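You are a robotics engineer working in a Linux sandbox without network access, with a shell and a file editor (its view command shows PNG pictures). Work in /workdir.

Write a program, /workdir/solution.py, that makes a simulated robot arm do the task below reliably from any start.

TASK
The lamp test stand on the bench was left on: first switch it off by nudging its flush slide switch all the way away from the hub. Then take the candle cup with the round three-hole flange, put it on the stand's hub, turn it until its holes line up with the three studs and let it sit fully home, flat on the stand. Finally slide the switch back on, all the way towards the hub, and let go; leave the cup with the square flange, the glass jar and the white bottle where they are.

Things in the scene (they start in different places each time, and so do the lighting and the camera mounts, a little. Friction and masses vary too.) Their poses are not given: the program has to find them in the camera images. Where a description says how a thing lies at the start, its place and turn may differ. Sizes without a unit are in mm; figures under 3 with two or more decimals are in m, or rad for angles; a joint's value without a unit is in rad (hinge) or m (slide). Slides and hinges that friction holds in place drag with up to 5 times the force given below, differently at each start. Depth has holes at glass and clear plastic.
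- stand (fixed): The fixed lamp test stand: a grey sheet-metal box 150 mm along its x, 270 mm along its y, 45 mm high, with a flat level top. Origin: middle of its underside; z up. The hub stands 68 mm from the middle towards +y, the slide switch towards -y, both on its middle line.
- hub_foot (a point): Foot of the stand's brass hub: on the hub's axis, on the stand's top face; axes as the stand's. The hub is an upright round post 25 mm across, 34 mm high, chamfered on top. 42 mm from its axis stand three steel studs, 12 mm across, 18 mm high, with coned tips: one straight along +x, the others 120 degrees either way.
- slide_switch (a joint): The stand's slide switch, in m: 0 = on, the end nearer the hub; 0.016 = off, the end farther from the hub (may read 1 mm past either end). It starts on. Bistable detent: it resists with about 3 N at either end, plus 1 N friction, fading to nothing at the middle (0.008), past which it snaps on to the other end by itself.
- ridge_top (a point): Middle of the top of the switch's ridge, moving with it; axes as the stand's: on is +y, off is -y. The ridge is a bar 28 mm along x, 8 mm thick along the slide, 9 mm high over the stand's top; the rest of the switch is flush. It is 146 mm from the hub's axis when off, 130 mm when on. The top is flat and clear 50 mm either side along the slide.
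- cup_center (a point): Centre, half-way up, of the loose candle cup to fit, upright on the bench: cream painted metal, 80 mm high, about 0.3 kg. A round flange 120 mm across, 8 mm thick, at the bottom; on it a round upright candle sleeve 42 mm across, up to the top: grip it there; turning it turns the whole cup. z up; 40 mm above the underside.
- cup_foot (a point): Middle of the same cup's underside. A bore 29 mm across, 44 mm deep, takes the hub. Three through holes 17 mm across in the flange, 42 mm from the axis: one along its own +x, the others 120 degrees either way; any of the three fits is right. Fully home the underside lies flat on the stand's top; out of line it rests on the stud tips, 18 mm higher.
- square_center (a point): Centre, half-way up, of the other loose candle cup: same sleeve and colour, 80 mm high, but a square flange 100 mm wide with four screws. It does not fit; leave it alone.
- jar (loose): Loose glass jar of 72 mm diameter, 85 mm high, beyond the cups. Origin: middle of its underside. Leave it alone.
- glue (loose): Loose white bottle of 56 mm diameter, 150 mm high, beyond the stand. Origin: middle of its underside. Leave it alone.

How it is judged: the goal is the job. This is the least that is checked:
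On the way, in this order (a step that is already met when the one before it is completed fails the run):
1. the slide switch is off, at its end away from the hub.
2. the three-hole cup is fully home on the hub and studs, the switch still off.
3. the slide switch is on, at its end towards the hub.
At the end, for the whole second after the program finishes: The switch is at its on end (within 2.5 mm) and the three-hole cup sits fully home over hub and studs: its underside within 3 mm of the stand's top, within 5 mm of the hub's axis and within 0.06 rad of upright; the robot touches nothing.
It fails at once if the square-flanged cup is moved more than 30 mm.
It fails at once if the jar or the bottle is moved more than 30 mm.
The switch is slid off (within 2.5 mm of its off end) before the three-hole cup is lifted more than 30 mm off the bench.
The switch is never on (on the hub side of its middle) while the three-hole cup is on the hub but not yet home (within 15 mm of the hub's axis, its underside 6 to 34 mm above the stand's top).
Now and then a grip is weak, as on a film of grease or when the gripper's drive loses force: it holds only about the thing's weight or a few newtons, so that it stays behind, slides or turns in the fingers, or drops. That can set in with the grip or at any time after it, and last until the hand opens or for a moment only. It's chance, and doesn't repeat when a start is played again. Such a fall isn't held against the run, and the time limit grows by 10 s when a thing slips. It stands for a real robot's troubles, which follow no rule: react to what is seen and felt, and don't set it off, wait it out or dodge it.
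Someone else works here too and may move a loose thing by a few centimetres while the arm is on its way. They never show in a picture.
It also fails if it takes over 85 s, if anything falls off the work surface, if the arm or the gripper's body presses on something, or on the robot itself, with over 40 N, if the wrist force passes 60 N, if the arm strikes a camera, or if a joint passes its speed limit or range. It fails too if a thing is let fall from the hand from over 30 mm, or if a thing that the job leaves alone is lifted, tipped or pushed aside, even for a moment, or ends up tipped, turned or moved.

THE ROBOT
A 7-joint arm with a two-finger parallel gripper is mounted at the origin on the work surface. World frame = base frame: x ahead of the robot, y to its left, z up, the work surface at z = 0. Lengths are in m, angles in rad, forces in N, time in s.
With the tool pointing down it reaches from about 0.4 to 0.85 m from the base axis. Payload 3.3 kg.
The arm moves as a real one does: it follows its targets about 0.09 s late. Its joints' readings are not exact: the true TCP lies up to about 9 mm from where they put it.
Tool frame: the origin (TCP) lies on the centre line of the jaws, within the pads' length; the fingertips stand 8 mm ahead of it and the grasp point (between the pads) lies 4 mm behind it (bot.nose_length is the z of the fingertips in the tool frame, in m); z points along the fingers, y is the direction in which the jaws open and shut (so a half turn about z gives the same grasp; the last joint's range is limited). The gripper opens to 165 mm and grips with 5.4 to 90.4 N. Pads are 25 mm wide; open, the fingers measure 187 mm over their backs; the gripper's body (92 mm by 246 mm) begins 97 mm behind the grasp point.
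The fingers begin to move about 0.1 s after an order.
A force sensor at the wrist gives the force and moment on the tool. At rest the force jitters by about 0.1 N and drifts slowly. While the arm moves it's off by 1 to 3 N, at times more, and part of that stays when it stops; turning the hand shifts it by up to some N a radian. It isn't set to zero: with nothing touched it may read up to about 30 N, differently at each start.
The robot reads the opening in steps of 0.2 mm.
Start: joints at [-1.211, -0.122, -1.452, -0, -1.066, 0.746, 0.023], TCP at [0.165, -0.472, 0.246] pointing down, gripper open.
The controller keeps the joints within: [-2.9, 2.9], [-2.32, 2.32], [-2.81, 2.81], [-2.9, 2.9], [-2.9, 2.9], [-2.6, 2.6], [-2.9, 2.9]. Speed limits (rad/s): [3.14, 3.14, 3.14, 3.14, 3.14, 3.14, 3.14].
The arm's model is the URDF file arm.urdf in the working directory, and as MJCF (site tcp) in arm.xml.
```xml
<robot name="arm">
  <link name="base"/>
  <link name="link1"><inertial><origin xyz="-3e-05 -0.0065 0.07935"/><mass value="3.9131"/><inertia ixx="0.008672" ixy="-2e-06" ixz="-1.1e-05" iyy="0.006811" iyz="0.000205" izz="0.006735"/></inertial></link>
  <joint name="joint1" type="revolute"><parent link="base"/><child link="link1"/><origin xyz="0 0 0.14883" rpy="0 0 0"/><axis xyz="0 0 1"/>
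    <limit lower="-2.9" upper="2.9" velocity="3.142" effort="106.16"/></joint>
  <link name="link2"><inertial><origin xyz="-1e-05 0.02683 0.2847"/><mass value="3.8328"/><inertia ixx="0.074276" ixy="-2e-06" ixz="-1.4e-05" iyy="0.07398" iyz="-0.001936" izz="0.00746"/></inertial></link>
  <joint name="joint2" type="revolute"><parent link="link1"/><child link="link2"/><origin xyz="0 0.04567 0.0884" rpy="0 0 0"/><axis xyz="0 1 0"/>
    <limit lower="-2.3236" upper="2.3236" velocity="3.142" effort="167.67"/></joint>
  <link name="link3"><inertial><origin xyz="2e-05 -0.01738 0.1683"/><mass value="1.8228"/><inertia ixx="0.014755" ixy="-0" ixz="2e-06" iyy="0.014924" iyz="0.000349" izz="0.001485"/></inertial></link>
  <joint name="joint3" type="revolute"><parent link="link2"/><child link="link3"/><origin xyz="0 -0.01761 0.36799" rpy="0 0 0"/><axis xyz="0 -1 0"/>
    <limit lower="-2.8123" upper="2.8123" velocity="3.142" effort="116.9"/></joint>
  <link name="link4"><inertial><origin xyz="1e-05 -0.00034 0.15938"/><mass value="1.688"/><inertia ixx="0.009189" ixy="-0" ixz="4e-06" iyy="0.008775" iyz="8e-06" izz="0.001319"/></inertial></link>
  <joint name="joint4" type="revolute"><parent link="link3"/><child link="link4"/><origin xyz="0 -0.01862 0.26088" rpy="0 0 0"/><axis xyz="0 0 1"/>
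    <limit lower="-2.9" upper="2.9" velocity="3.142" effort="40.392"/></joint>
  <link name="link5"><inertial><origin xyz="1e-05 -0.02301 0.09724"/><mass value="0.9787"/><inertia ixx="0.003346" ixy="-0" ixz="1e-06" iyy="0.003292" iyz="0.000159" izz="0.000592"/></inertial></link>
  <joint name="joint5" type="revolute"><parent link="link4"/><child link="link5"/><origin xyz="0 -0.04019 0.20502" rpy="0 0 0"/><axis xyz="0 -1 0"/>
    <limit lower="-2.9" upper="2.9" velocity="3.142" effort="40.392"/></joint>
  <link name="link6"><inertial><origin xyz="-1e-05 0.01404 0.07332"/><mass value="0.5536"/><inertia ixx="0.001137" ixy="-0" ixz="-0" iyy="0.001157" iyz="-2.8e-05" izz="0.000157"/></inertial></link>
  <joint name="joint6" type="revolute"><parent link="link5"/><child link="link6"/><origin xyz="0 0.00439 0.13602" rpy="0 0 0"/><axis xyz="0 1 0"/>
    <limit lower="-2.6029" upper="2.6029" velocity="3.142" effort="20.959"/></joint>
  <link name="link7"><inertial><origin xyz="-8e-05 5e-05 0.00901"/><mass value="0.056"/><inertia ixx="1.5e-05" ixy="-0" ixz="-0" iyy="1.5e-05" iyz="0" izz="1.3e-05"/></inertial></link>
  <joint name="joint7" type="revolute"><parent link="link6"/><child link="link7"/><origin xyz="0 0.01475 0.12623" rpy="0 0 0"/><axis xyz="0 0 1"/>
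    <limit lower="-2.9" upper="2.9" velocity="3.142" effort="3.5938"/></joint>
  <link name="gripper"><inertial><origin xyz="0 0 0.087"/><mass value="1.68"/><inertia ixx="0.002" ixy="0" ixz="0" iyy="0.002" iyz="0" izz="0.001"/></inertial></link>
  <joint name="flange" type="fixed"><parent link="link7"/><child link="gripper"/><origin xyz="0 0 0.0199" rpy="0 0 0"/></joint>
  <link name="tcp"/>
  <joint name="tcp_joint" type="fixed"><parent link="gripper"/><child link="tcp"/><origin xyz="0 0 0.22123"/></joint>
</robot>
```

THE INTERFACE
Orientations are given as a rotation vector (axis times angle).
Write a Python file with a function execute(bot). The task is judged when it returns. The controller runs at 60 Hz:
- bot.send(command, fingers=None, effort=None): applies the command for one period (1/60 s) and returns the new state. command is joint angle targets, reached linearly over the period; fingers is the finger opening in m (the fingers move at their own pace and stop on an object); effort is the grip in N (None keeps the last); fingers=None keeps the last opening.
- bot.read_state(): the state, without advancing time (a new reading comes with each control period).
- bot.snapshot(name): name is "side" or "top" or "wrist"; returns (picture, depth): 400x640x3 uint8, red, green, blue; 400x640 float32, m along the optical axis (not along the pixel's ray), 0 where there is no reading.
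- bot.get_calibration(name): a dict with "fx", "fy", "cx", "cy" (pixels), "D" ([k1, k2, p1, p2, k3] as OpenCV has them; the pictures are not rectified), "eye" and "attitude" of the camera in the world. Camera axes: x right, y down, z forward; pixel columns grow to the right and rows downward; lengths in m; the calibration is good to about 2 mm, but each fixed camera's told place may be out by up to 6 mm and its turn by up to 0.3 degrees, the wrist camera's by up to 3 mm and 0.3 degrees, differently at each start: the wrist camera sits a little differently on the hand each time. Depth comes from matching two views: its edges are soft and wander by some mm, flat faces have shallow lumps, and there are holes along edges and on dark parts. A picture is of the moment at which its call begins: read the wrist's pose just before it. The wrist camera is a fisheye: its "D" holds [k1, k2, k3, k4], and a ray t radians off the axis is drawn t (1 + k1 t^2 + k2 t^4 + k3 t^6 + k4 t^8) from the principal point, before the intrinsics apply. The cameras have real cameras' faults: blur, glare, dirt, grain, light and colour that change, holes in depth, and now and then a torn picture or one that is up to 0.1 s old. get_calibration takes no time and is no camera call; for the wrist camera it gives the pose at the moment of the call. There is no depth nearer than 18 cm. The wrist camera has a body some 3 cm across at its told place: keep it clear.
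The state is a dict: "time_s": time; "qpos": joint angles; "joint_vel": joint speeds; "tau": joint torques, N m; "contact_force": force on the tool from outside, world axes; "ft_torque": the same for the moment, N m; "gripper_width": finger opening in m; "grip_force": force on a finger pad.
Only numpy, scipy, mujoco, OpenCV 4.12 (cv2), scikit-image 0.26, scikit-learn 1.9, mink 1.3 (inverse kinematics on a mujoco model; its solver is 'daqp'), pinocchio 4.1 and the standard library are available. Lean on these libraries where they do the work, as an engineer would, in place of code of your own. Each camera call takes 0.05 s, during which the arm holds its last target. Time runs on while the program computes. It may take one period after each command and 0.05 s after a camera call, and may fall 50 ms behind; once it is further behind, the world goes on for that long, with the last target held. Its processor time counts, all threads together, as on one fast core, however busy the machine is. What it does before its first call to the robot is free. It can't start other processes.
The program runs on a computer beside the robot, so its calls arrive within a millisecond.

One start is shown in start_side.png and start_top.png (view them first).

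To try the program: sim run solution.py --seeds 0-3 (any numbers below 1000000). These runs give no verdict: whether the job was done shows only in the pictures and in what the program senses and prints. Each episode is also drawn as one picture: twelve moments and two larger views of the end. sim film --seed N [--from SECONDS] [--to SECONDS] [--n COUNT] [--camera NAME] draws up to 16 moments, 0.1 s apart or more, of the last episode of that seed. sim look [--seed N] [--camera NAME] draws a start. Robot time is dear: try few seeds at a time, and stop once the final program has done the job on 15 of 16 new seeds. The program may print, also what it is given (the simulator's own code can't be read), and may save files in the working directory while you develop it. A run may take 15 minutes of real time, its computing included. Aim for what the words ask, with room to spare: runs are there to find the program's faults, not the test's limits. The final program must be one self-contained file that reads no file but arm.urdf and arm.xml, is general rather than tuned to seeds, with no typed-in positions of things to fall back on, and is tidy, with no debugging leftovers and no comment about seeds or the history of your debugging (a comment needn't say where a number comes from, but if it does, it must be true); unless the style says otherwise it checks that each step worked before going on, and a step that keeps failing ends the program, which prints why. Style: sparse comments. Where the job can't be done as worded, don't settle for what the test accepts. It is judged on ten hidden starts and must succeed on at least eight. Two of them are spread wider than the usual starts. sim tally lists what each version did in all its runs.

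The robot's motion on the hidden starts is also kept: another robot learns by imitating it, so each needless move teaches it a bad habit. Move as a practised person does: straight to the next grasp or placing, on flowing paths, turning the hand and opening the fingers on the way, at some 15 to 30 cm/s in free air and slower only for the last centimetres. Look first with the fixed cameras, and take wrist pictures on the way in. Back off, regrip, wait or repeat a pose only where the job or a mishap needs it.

View /workdir/start_side.png

View /workdir/start_top.png

```bash
cd /workdir; ls -la; cat arm.xml; sim --help; nproc
```

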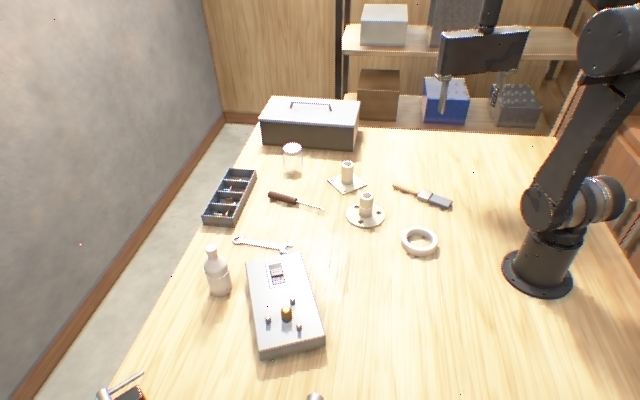

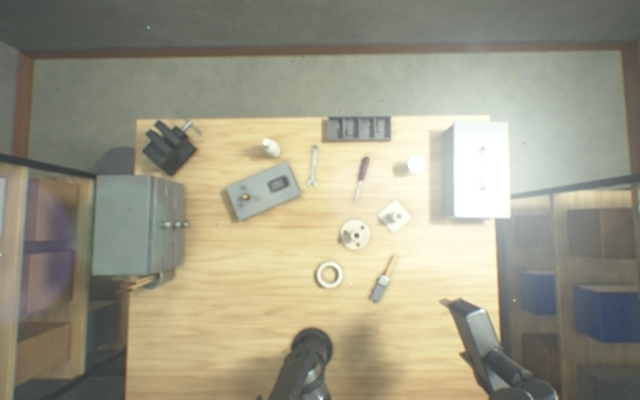

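```text
total 644
drwxr-xr-x  3 agent agent   4096 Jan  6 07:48 .
drwxr-xr-x 23 root  root    4096 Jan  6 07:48 ..
-rw-r--r--  1 agent agent   3474 Jan  1  1970 arm.urdf
-rw-r--r--  1 agent agent   2413 Jan  1  1970 arm.xml
drwxr-xr-x  2 agent agent   4096 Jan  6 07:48 pics
-rw-r--r--  1 agent agent 305106 Jan  1  1970 start_side.png
-rw-r--r--  1 agent agent 327997 Jan  1  1970 start_top.png
<mujoco model="arm">
  <compiler angle="radian" eulerseq="XYZ"/>
  <worldbody>
    <body name="link1" pos="0 0 0.14883" euler="0 0 0">
      <joint name="joint1" axis="0 0 1" range="-2.9 2.9" armature="0.672"/>
      <inertial pos="-3e-05 -0.0065 0.07935" mass="3.9131" fullinertia="0.008672 0.006811 0.006735 -2e-06 -1.1e-05 0.000205"/>
      <body name="link2" pos="0 0.04567 0.0884" euler="0 0 0">
        <joint name="joint2" axis="0 1 0" range="-2.3236 2.3236" armature="1.05"/>
        <inertial pos="-1e-05 0.02683 0.2847" mass="3.8328" fullinertia="0.074276 0.07398 0.00746 -2e-06 -1.4e-05 -0.001936"/>
        <body name="link3" pos="0 -0.01761 0.36799" euler="0 0 0">
          <joint name="joint3" axis="0 -1 0" range="-2.8123 2.8123" armature="0.514"/>
          <inertial pos="2e-05 -0.01738 0.1683" mass="1.8228" fullinertia="0.014755 0.014924 0.001485 -0 2e-06 0.000349"/>
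          <body name="link4" pos="0 -0.01862 0.26088" euler="0 0 0">
            <joint name="joint4" axis="0 0 1" range="-2.9 2.9" armature="0.079"/>
            <inertial pos="1e-05 -0.00034 0.15938" mass="1.688" fullinertia="0.009189 0.008775 0.001319 -0 4e-06 8e-06"/>
            <body name="link5" pos="0 -0.04019 0.20502" euler="0 0 0">
              <joint name="joint5" axis="0 -1 0" range="-2.9 2.9" armature="0.0869"/>
              <inertial pos="1e-05 -0.02301 0.09724" mass="0.9787" fullinertia="0.003346 0.003292 0.000592 -0 1e-06 0.000159"/>
              <body name="link6" pos="0 0.00439 0.13602" euler="0 0 0">
                <joint name="joint6" axis="0 1 0" range="-2.6029 2.6029" armature="0.0418"/>
                <inertial pos="-1e-05 0.01404 0.07332" mass="0.5536" fullinertia="0.001137 0.001157 0.000157 -0 -0 -2.8e-05"/>
                <body name="link7" pos="0 0.01475 0.12623" euler="0 0 0">
                  <joint name="joint7" axis="0 0 1" range="-2.9 2.9" armature="0.0065"/>
                  <inertial pos="-8e-05 5e-05 0.00901" mass="0.056" fullinertia="1.5e-05 1.5e-05 1.3e-05 -0 -0 0"/>
                  <body name="gripper" pos="0 0 0.0199" euler="0 0 0">
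                    <inertial pos="0 0 0.087" mass="1.68" diaginertia="0.002 0.002 0.001"/>
                    <site name="tcp" pos="0 0 0.22123"/>
                  </body>
                </body>
              </body>
            </body>
          </body>
        </body>
      </body>
    </body>
  </worldbody>
</mujoco>usage: sim [-h] {run,look,film,tally} ...

positional arguments:
  {run,look,film,tally}

options:
  -h, --help            show this help message and exit
4
```

```bash
cd /workdir; for c in run look film tally; do sim $c --help; done; ls pics; python -c "import matplotlib; print(matplotlib.__version__)"; python --version
```

```text
usage: sim run [-h] [--seeds SEEDS] [--film] program

positional arguments:
  program

options:
  -h, --help     show this help message and exit
  --seeds SEEDS
  --film
usage: sim look [-h] [--seed SEED] [--camera CAMERA]

options:
  -h, --help       show this help message and exit
  --seed SEED
  --camera CAMERA
usage: sim film [-h] [--seed SEED] [--from START] [--to STOP] [--n N]
                [--camera CAMERA]

options:
  -h, --help       show this help message and exit
  --seed SEED
  --from START
  --to STOP
  --n N
  --camera CAMERA
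usage: sim tally [-h] [program]

positional arguments:
  program

options:
  -h, --help  show this help message and exit
Python 3.13.15
Traceback (most recent call last):
  File "<string>", line 1, in <module>
    import matplotlib; print(matplotlib.__version__)
    ^^^^^^^^^^^^^^^^^
ModuleNotFoundError: No module named 'matplotlib'
```

```bash
cd /workdir; mkdir -p d; cat > grab.py <<'E'
import numpy as np, pickle, time, os
def execute(bot):
    out={'st':bot.read_state()}
    for n in ['top','side','wrist']:
        out[n]=[]
        for k in range(3):
            c=bot.get_calibration(n); im,d=bot.snapshot(n); out[n].append((c,im,d))
        print(n,c)
    print(out['st'],bot.nose_length, [a for a in dir(bot) if a[0]!='_'])
    k=len([f for f in os.listdir('d') if f.startswith('g')])
    pickle.dump(out,open(f'd/g{k}_{os.getpid()}.pk','wb'))
E
time sim run grab.py --seeds 0-5; ls d pics
```

```text
seed 0: ran (1.75 s)
  peaks (forces smoothed over 0.04 s; joint_speed as a share of its limit): {'wrist_N': 0.09, 'joint_speed': 0.0}
  printed:
    top {'fx': 290.20000000000005, 'fy': 290.20000000000005, 'cx': 323.3888888888889, 'cy': 203.01111111111112, 'D': array([0., 0., 0., 0., 0.]), 'eye': array([ 0.47441347, -0.07063467,  1.21184661]), 'attitude': array([-2.17936456,  2.15542684, -0.11187532])}
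    side {'fx': 401.5, 'fy': 401.5, 'cx': 319.9, 'cy': 216.10000000000002, 'D': array([0.0427, 0.    , 0.    , 0.    , 0.    ]), 'eye': array([0.4348944 , 0.79014055, 0.82211505]), 'attitude': array([-0.2530449 ,  2.77807621, -1.2647006 ])}
    wrist {'fx': 246.68800000000002, 'fy': 246.68000000000004, 'cx': 319.104, 'cy': 209.38000000000002, 'D': array([-2.257e-02,  2.700e-03, -1.720e-03, -2.000e-05]), 'eye': array([ 0.16818862, -0.5405959 ,  0.44499112]), 'attitude': array([ 0.5178001 , -3.04844598, -0.31709865])}
    {'time_s': 0.0, 'qpos': array([-1.21121007, -0.12011473, -1.45449505,  0.00177733, -1.06715009,
            0.74382747,  0.02323608]), 'joint_vel': array([-0.00104433,  0.00051281, -0.00176524, -0.00018209,  0.00051559,
            0.00097808, -0.00027347]), 'tau': array([-6.43054100e-03, -2.25660241e+01,  2.65677492e+01, -1.15419382e+00,
            2.43765424e+00,  1.38313152e-01,  6.06576148e-03]), 'contact_force': array([ 2.80870467,  5.12495988, -8.56686901]), 'ft_torque': array([ 0.17350793, -0.18029491, -0.05214266]), 'grip_force': 0.0, 'gripper_width': 0.165201} 0.008 ['Unreachable', 'get_calibration', 'nose_length', 'read_state', 'send', 'snapshot']
seed 1: ran (1.75 s)
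  peaks (forces smoothed over 0.04 s; joint_speed as a share of its limit): {'wrist_N': 0.09, 'joint_speed': 0.0}
  printed:
    top {'fx': 290.20000000000005, 'fy': 290.20000000000005, 'cx': 323.3888888888889, 'cy': 203.01111111111112, 'D': array([0., 0., 0., 0., 0.]), 'eye': array([ 0.47377303, -0.0499587 ,  1.19373433]), 'attitude': array([-2.1946489 ,  2.16056495, -0.14425736])}
    side {'fx': 401.5, 'fy': 401.5, 'cx': 319.9, 'cy': 216.10000000000002, 'D': array([0.0427, 0.    , 0.    , 0.    , 0.    ]), 'eye': array([0.45137259, 0.78757538, 0.81793756]), 'attitude': array([-0.206021  ,  2.79208994, -1.27993473])}
    wrist {'fx': 246.68800000000002, 'fy': 246.68000000000004, 'cx': 319.104, 'cy': 209.38000000000002, 'D': array([-2.257e-02,  2.700e-03, -1.720e-03, -2.000e-05]), 'eye': array([ 0.16818802, -0.54059586,  0.44499509]), 'attitude': array([ 0.5178001 , -3.04844598, -0.31709865])}
    {'time_s': 0.0, 'qpos': array([-1.21120864, -0.12011341, -1.45449705,  0.00177591, -1.06714968,
            0.74383126,  0.02323324]), 'joint_vel': array([-8.99410526e-04,  8.80838974e-04,  1.25464521e-04,  6.75222842e-04,
            6.39989211e-04,  2.25857381e-04,  1.04425076e-05]), 'tau': array([-5.54137936e-03, -2.25594079e+01,  2.65709298e+01, -1.14631797e+00,
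            2.44354788e+00,  1.40854239e-01,  5.96216947e-03]), 'contact_force': array([ 0.68766596, -5.08068323, -2.21434188]), 'ft_torque': array([-0.05950699, -0.01017968, -0.00587172]), 'grip_force': 0.0, 'gripper_width': 0.165201} 0.008 ['Unreachable', 'get_calibration', 'nose_length', 'read_state', 'send', 'snapshot']
seed 2: ran (1.75 s)
  peaks (forces smoothed over 0.04 s; joint_speed as a share of its limit): {'wrist_N': 0.09, 'joint_speed': 0.0}
  printed:
    top {'fx': 290.20000000000005, 'fy': 290.20000000000005, 'cx': 323.3888888888889, 'cy': 203.01111111111112, 'D': array([0., 0., 0., 0., 0.]), 'eye': array([ 0.47159197, -0.07861737,  1.19498045]), 'attitude': array([-2.15573781,  2.15399619, -0.07564912])}
    side {'fx': 401.5, 'fy': 401.5, 'cx': 319.9, 'cy': 216.10000000000002, 'D': array([0.0427, 0.    , 0.    , 0.    , 0.    ]), 'eye': array([0.43637175, 0.79848543, 0.82605994]), 'attitude': array([-0.27869902,  2.77905864, -1.27899163])}
    wrist {'fx': 246.68800000000002, 'fy': 246.68000000000004, 'cx': 319.104, 'cy': 209.38000000000002, 'D': array([-2.257e-02,  2.700e-03, -1.720e-03, -2.000e-05]), 'eye': array([ 0.16818666, -0.54059139,  0.44499906]), 'attitude': array([ 0.5178001 , -3.04844598, -0.31709865])}
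    {'time_s': 0.0, 'qpos': array([-1.21120671, -0.12011337, -1.45449613,  0.0017772 , -1.06715124,
            0.74383241,  0.0232342 ]), 'joint_vel': array([ 0.00056443,  0.00127624, -0.00035062, -0.00090456,  0.00051765,
           -0.0002798 , -0.00029589]), 'tau': array([-6.54989991e-03, -2.25654808e+01,  2.65610414e+01, -1.15426599e+00,
            2.43946682e+00,  1.38762184e-01, -1.09071253e-03]), 'contact_force': array([-0.21244362, -1.77580634, -7.40372606]), 'ft_torque': array([-0.0109374 ,  0.11156691, -0.02731136]), 'grip_force': 0.0, 'gripper_width': 0.165201} 0.008 ['Unreachable', 'get_calibration', 'nose_length', 'read_state', 'send', 'snapshot']
seed 3: ran (1.75 s)
  peaks (forces smoothed over 0.04 s; joint_speed as a share of its limit): {'wrist_N': 0.09, 'joint_speed': 0.0}
  printed:
    top {'fx': 290.20000000000005, 'fy': 290.20000000000005, 'cx': 323.3888888888889, 'cy': 203.01111111111112, 'D': array([0., 0., 0., 0., 0.]), 'eye': array([ 0.50049712, -0.08213254,  1.2278904 ]), 'attitude': array([-2.20244061,  2.17017061, -0.06336741])}
    side {'fx': 401.5, 'fy': 401.5, 'cx': 319.9, 'cy': 216.10000000000002, 'D': array([0.0427, 0.    , 0.    , 0.    , 0.    ]), 'eye': array([0.4523115 , 0.80064808, 0.8149112 ]), 'attitude': array([-0.23867346,  2.80259156, -1.26030195])}
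    wrist {'fx': 246.68800000000002, 'fy': 246.68000000000004, 'cx': 319.104, 'cy': 209.38000000000002, 'D': array([-2.257e-02,  2.700e-03, -1.720e-03, -2.000e-05]), 'eye': array([ 0.16818796, -0.54059415,  0.44499353]), 'attitude': array([ 0.5178001 , -3.04844598, -0.31709865])}
    {'time_s': 0.0, 'qpos': array([-1.2112081 , -0.12011362, -1.45449756,  0.00177704, -1.06714775,
            0.74383051,  0.02323465]), 'joint_vel': array([ 4.71446575e-05,  1.47182030e-03, -1.14007640e-03, -6.73821750e-04,
            3.75348926e-05, -1.12934252e-03, -4.25124278e-04]), 'tau': array([ 1.67274840e-04, -2.25626555e+01,  2.65644956e+01, -1.16030826e+00,
            2.43929481e+00,  1.42602397e-01,  7.34300018e-03]), 'contact_force': array([2.47826769, 0.12378001, 0.49267227]), 'ft_torque': array([ 0.00423754, -0.03283716, -0.02406065]), 'grip_force': 0.0, 'gripper_width': 0.165201} 0.008 ['Unreachable', 'get_calibration', 'nose_length', 'read_state', 'send', 'snapshot']
seed 4: ran (1.75 s)
  peaks (forces smoothed over 0.04 s; joint_speed as a share of its limit): {'wrist_N': 0.09, 'joint_speed': 0.0}
  printed:
    top {'fx': 290.20000000000005, 'fy': 290.20000000000005, 'cx': 323.3888888888889, 'cy': 203.01111111111112, 'D': array([0., 0., 0., 0., 0.]), 'eye': array([ 0.49046264, -0.07913419,  1.2175195 ]), 'attitude': array([-2.1377652 ,  2.19716434, -0.10999619])}
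    side {'fx': 401.5, 'fy': 401.5, 'cx': 319.9, 'cy': 216.10000000000002, 'D': array([0.0427, 0.    , 0.    , 0.    , 0.    ]), 'eye': array([0.42790977, 0.79905743, 0.81604249]), 'attitude': array([-0.26772221,  2.76432109, -1.26012255])}
    wrist {'fx': 246.68800000000002, 'fy': 246.68000000000004, 'cx': 319.104, 'cy': 209.38000000000002, 'D': array([-2.257e-02,  2.700e-03, -1.720e-03, -2.000e-05]), 'eye': array([ 0.16818825, -0.54059755,  0.44499542]), 'attitude': array([ 0.5178001 , -3.04844598, -0.31709865])}
    {'time_s': 0.0, 'qpos': array([-1.2112083 , -0.12011335, -1.45449653,  0.00177818, -1.06714939,
            0.74383041,  0.02323154]), 'joint_vel': array([-3.39853039e-04,  4.83155710e-04, -1.39946690e-03,  5.16311796e-05,
            4.17612744e-04, -7.24879388e-04, -4.27693722e-04]), 'tau': array([-4.17555911e-03, -2.25708353e+01,  2.65620778e+01, -1.15305265e+00,
            2.43628502e+00,  1.47472286e-01, -2.69348787e-03]), 'contact_force': array([-6.31952695, -0.65021798, -1.84162784]), 'ft_torque': array([-0.00282994,  0.20623643, -0.03851055]), 'grip_force': 0.0, 'gripper_width': 0.165201} 0.008 ['Unreachable', 'get_calibration', 'nose_length', 'read_state', 'send', 'snapshot']
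seed 5: ran (1.75 s)
  peaks (forces smoothed over 0.04 s; joint_speed as a share of its limit): {'wrist_N': 0.09, 'joint_speed': 0.0}
  printed:
    top {'fx': 290.20000000000005, 'fy': 290.20000000000005, 'cx': 323.3888888888889, 'cy': 203.01111111111112, 'D': array([0., 0., 0., 0., 0.]), 'eye': array([ 0.47761243, -0.07090604,  1.22520399]), 'attitude': array([-2.16874239,  2.18316515, -0.1094602 ])}
    side {'fx': 401.5, 'fy': 401.5, 'cx': 319.9, 'cy': 216.10000000000002, 'D': array([0.0427, 0.    , 0.    , 0.    , 0.    ]), 'eye': array([0.4413187 , 0.78713022, 0.83622458]), 'attitude': array([-0.20054271,  2.7930873 , -1.25138751])}
    wrist {'fx': 246.68800000000002, 'fy': 246.68000000000004, 'cx': 319.104, 'cy': 209.38000000000002, 'D': array([-2.257e-02,  2.700e-03, -1.720e-03, -2.000e-05]), 'eye': array([ 0.16818701, -0.54059118,  0.44499651]), 'attitude': array([ 0.5178001 , -3.04844598, -0.31709865])}
    {'time_s': 0.0, 'qpos': array([-1.21120799, -0.12011487, -1.45449691,  0.00177485, -1.06714911,
            0.74382861,  0.02323111]), 'joint_vel': array([-5.39398251e-04,  4.47783868e-05, -6.43154945e-04, -1.97537190e-04,
            4.74354154e-04, -1.77624443e-03, -1.00226120e-03]), 'tau': array([-1.41595571e-03, -2.25724423e+01,  2.65681417e+01, -1.16335366e+00,
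            2.43509111e+00,  1.37119060e-01,  8.76573555e-03]), 'contact_force': array([ 1.05903856, -5.98660064, -1.21168254]), 'ft_torque': array([-0.33187812, -0.09310785,  0.17894153]), 'grip_force': 0.0, 'gripper_width': 0.165201} 0.008 ['Unreachable', 'get_calibration', 'nose_length', 'read_state', 'send', 'snapshot']
6 run
d:
g0_961.pk
g1_957.pk
g2_956.pk
g3_959.pk
g4_2808.pk
g5_2811.pk

pics:

real	0m22.027s
user	0m0.027s
sys	0m0.014s
```

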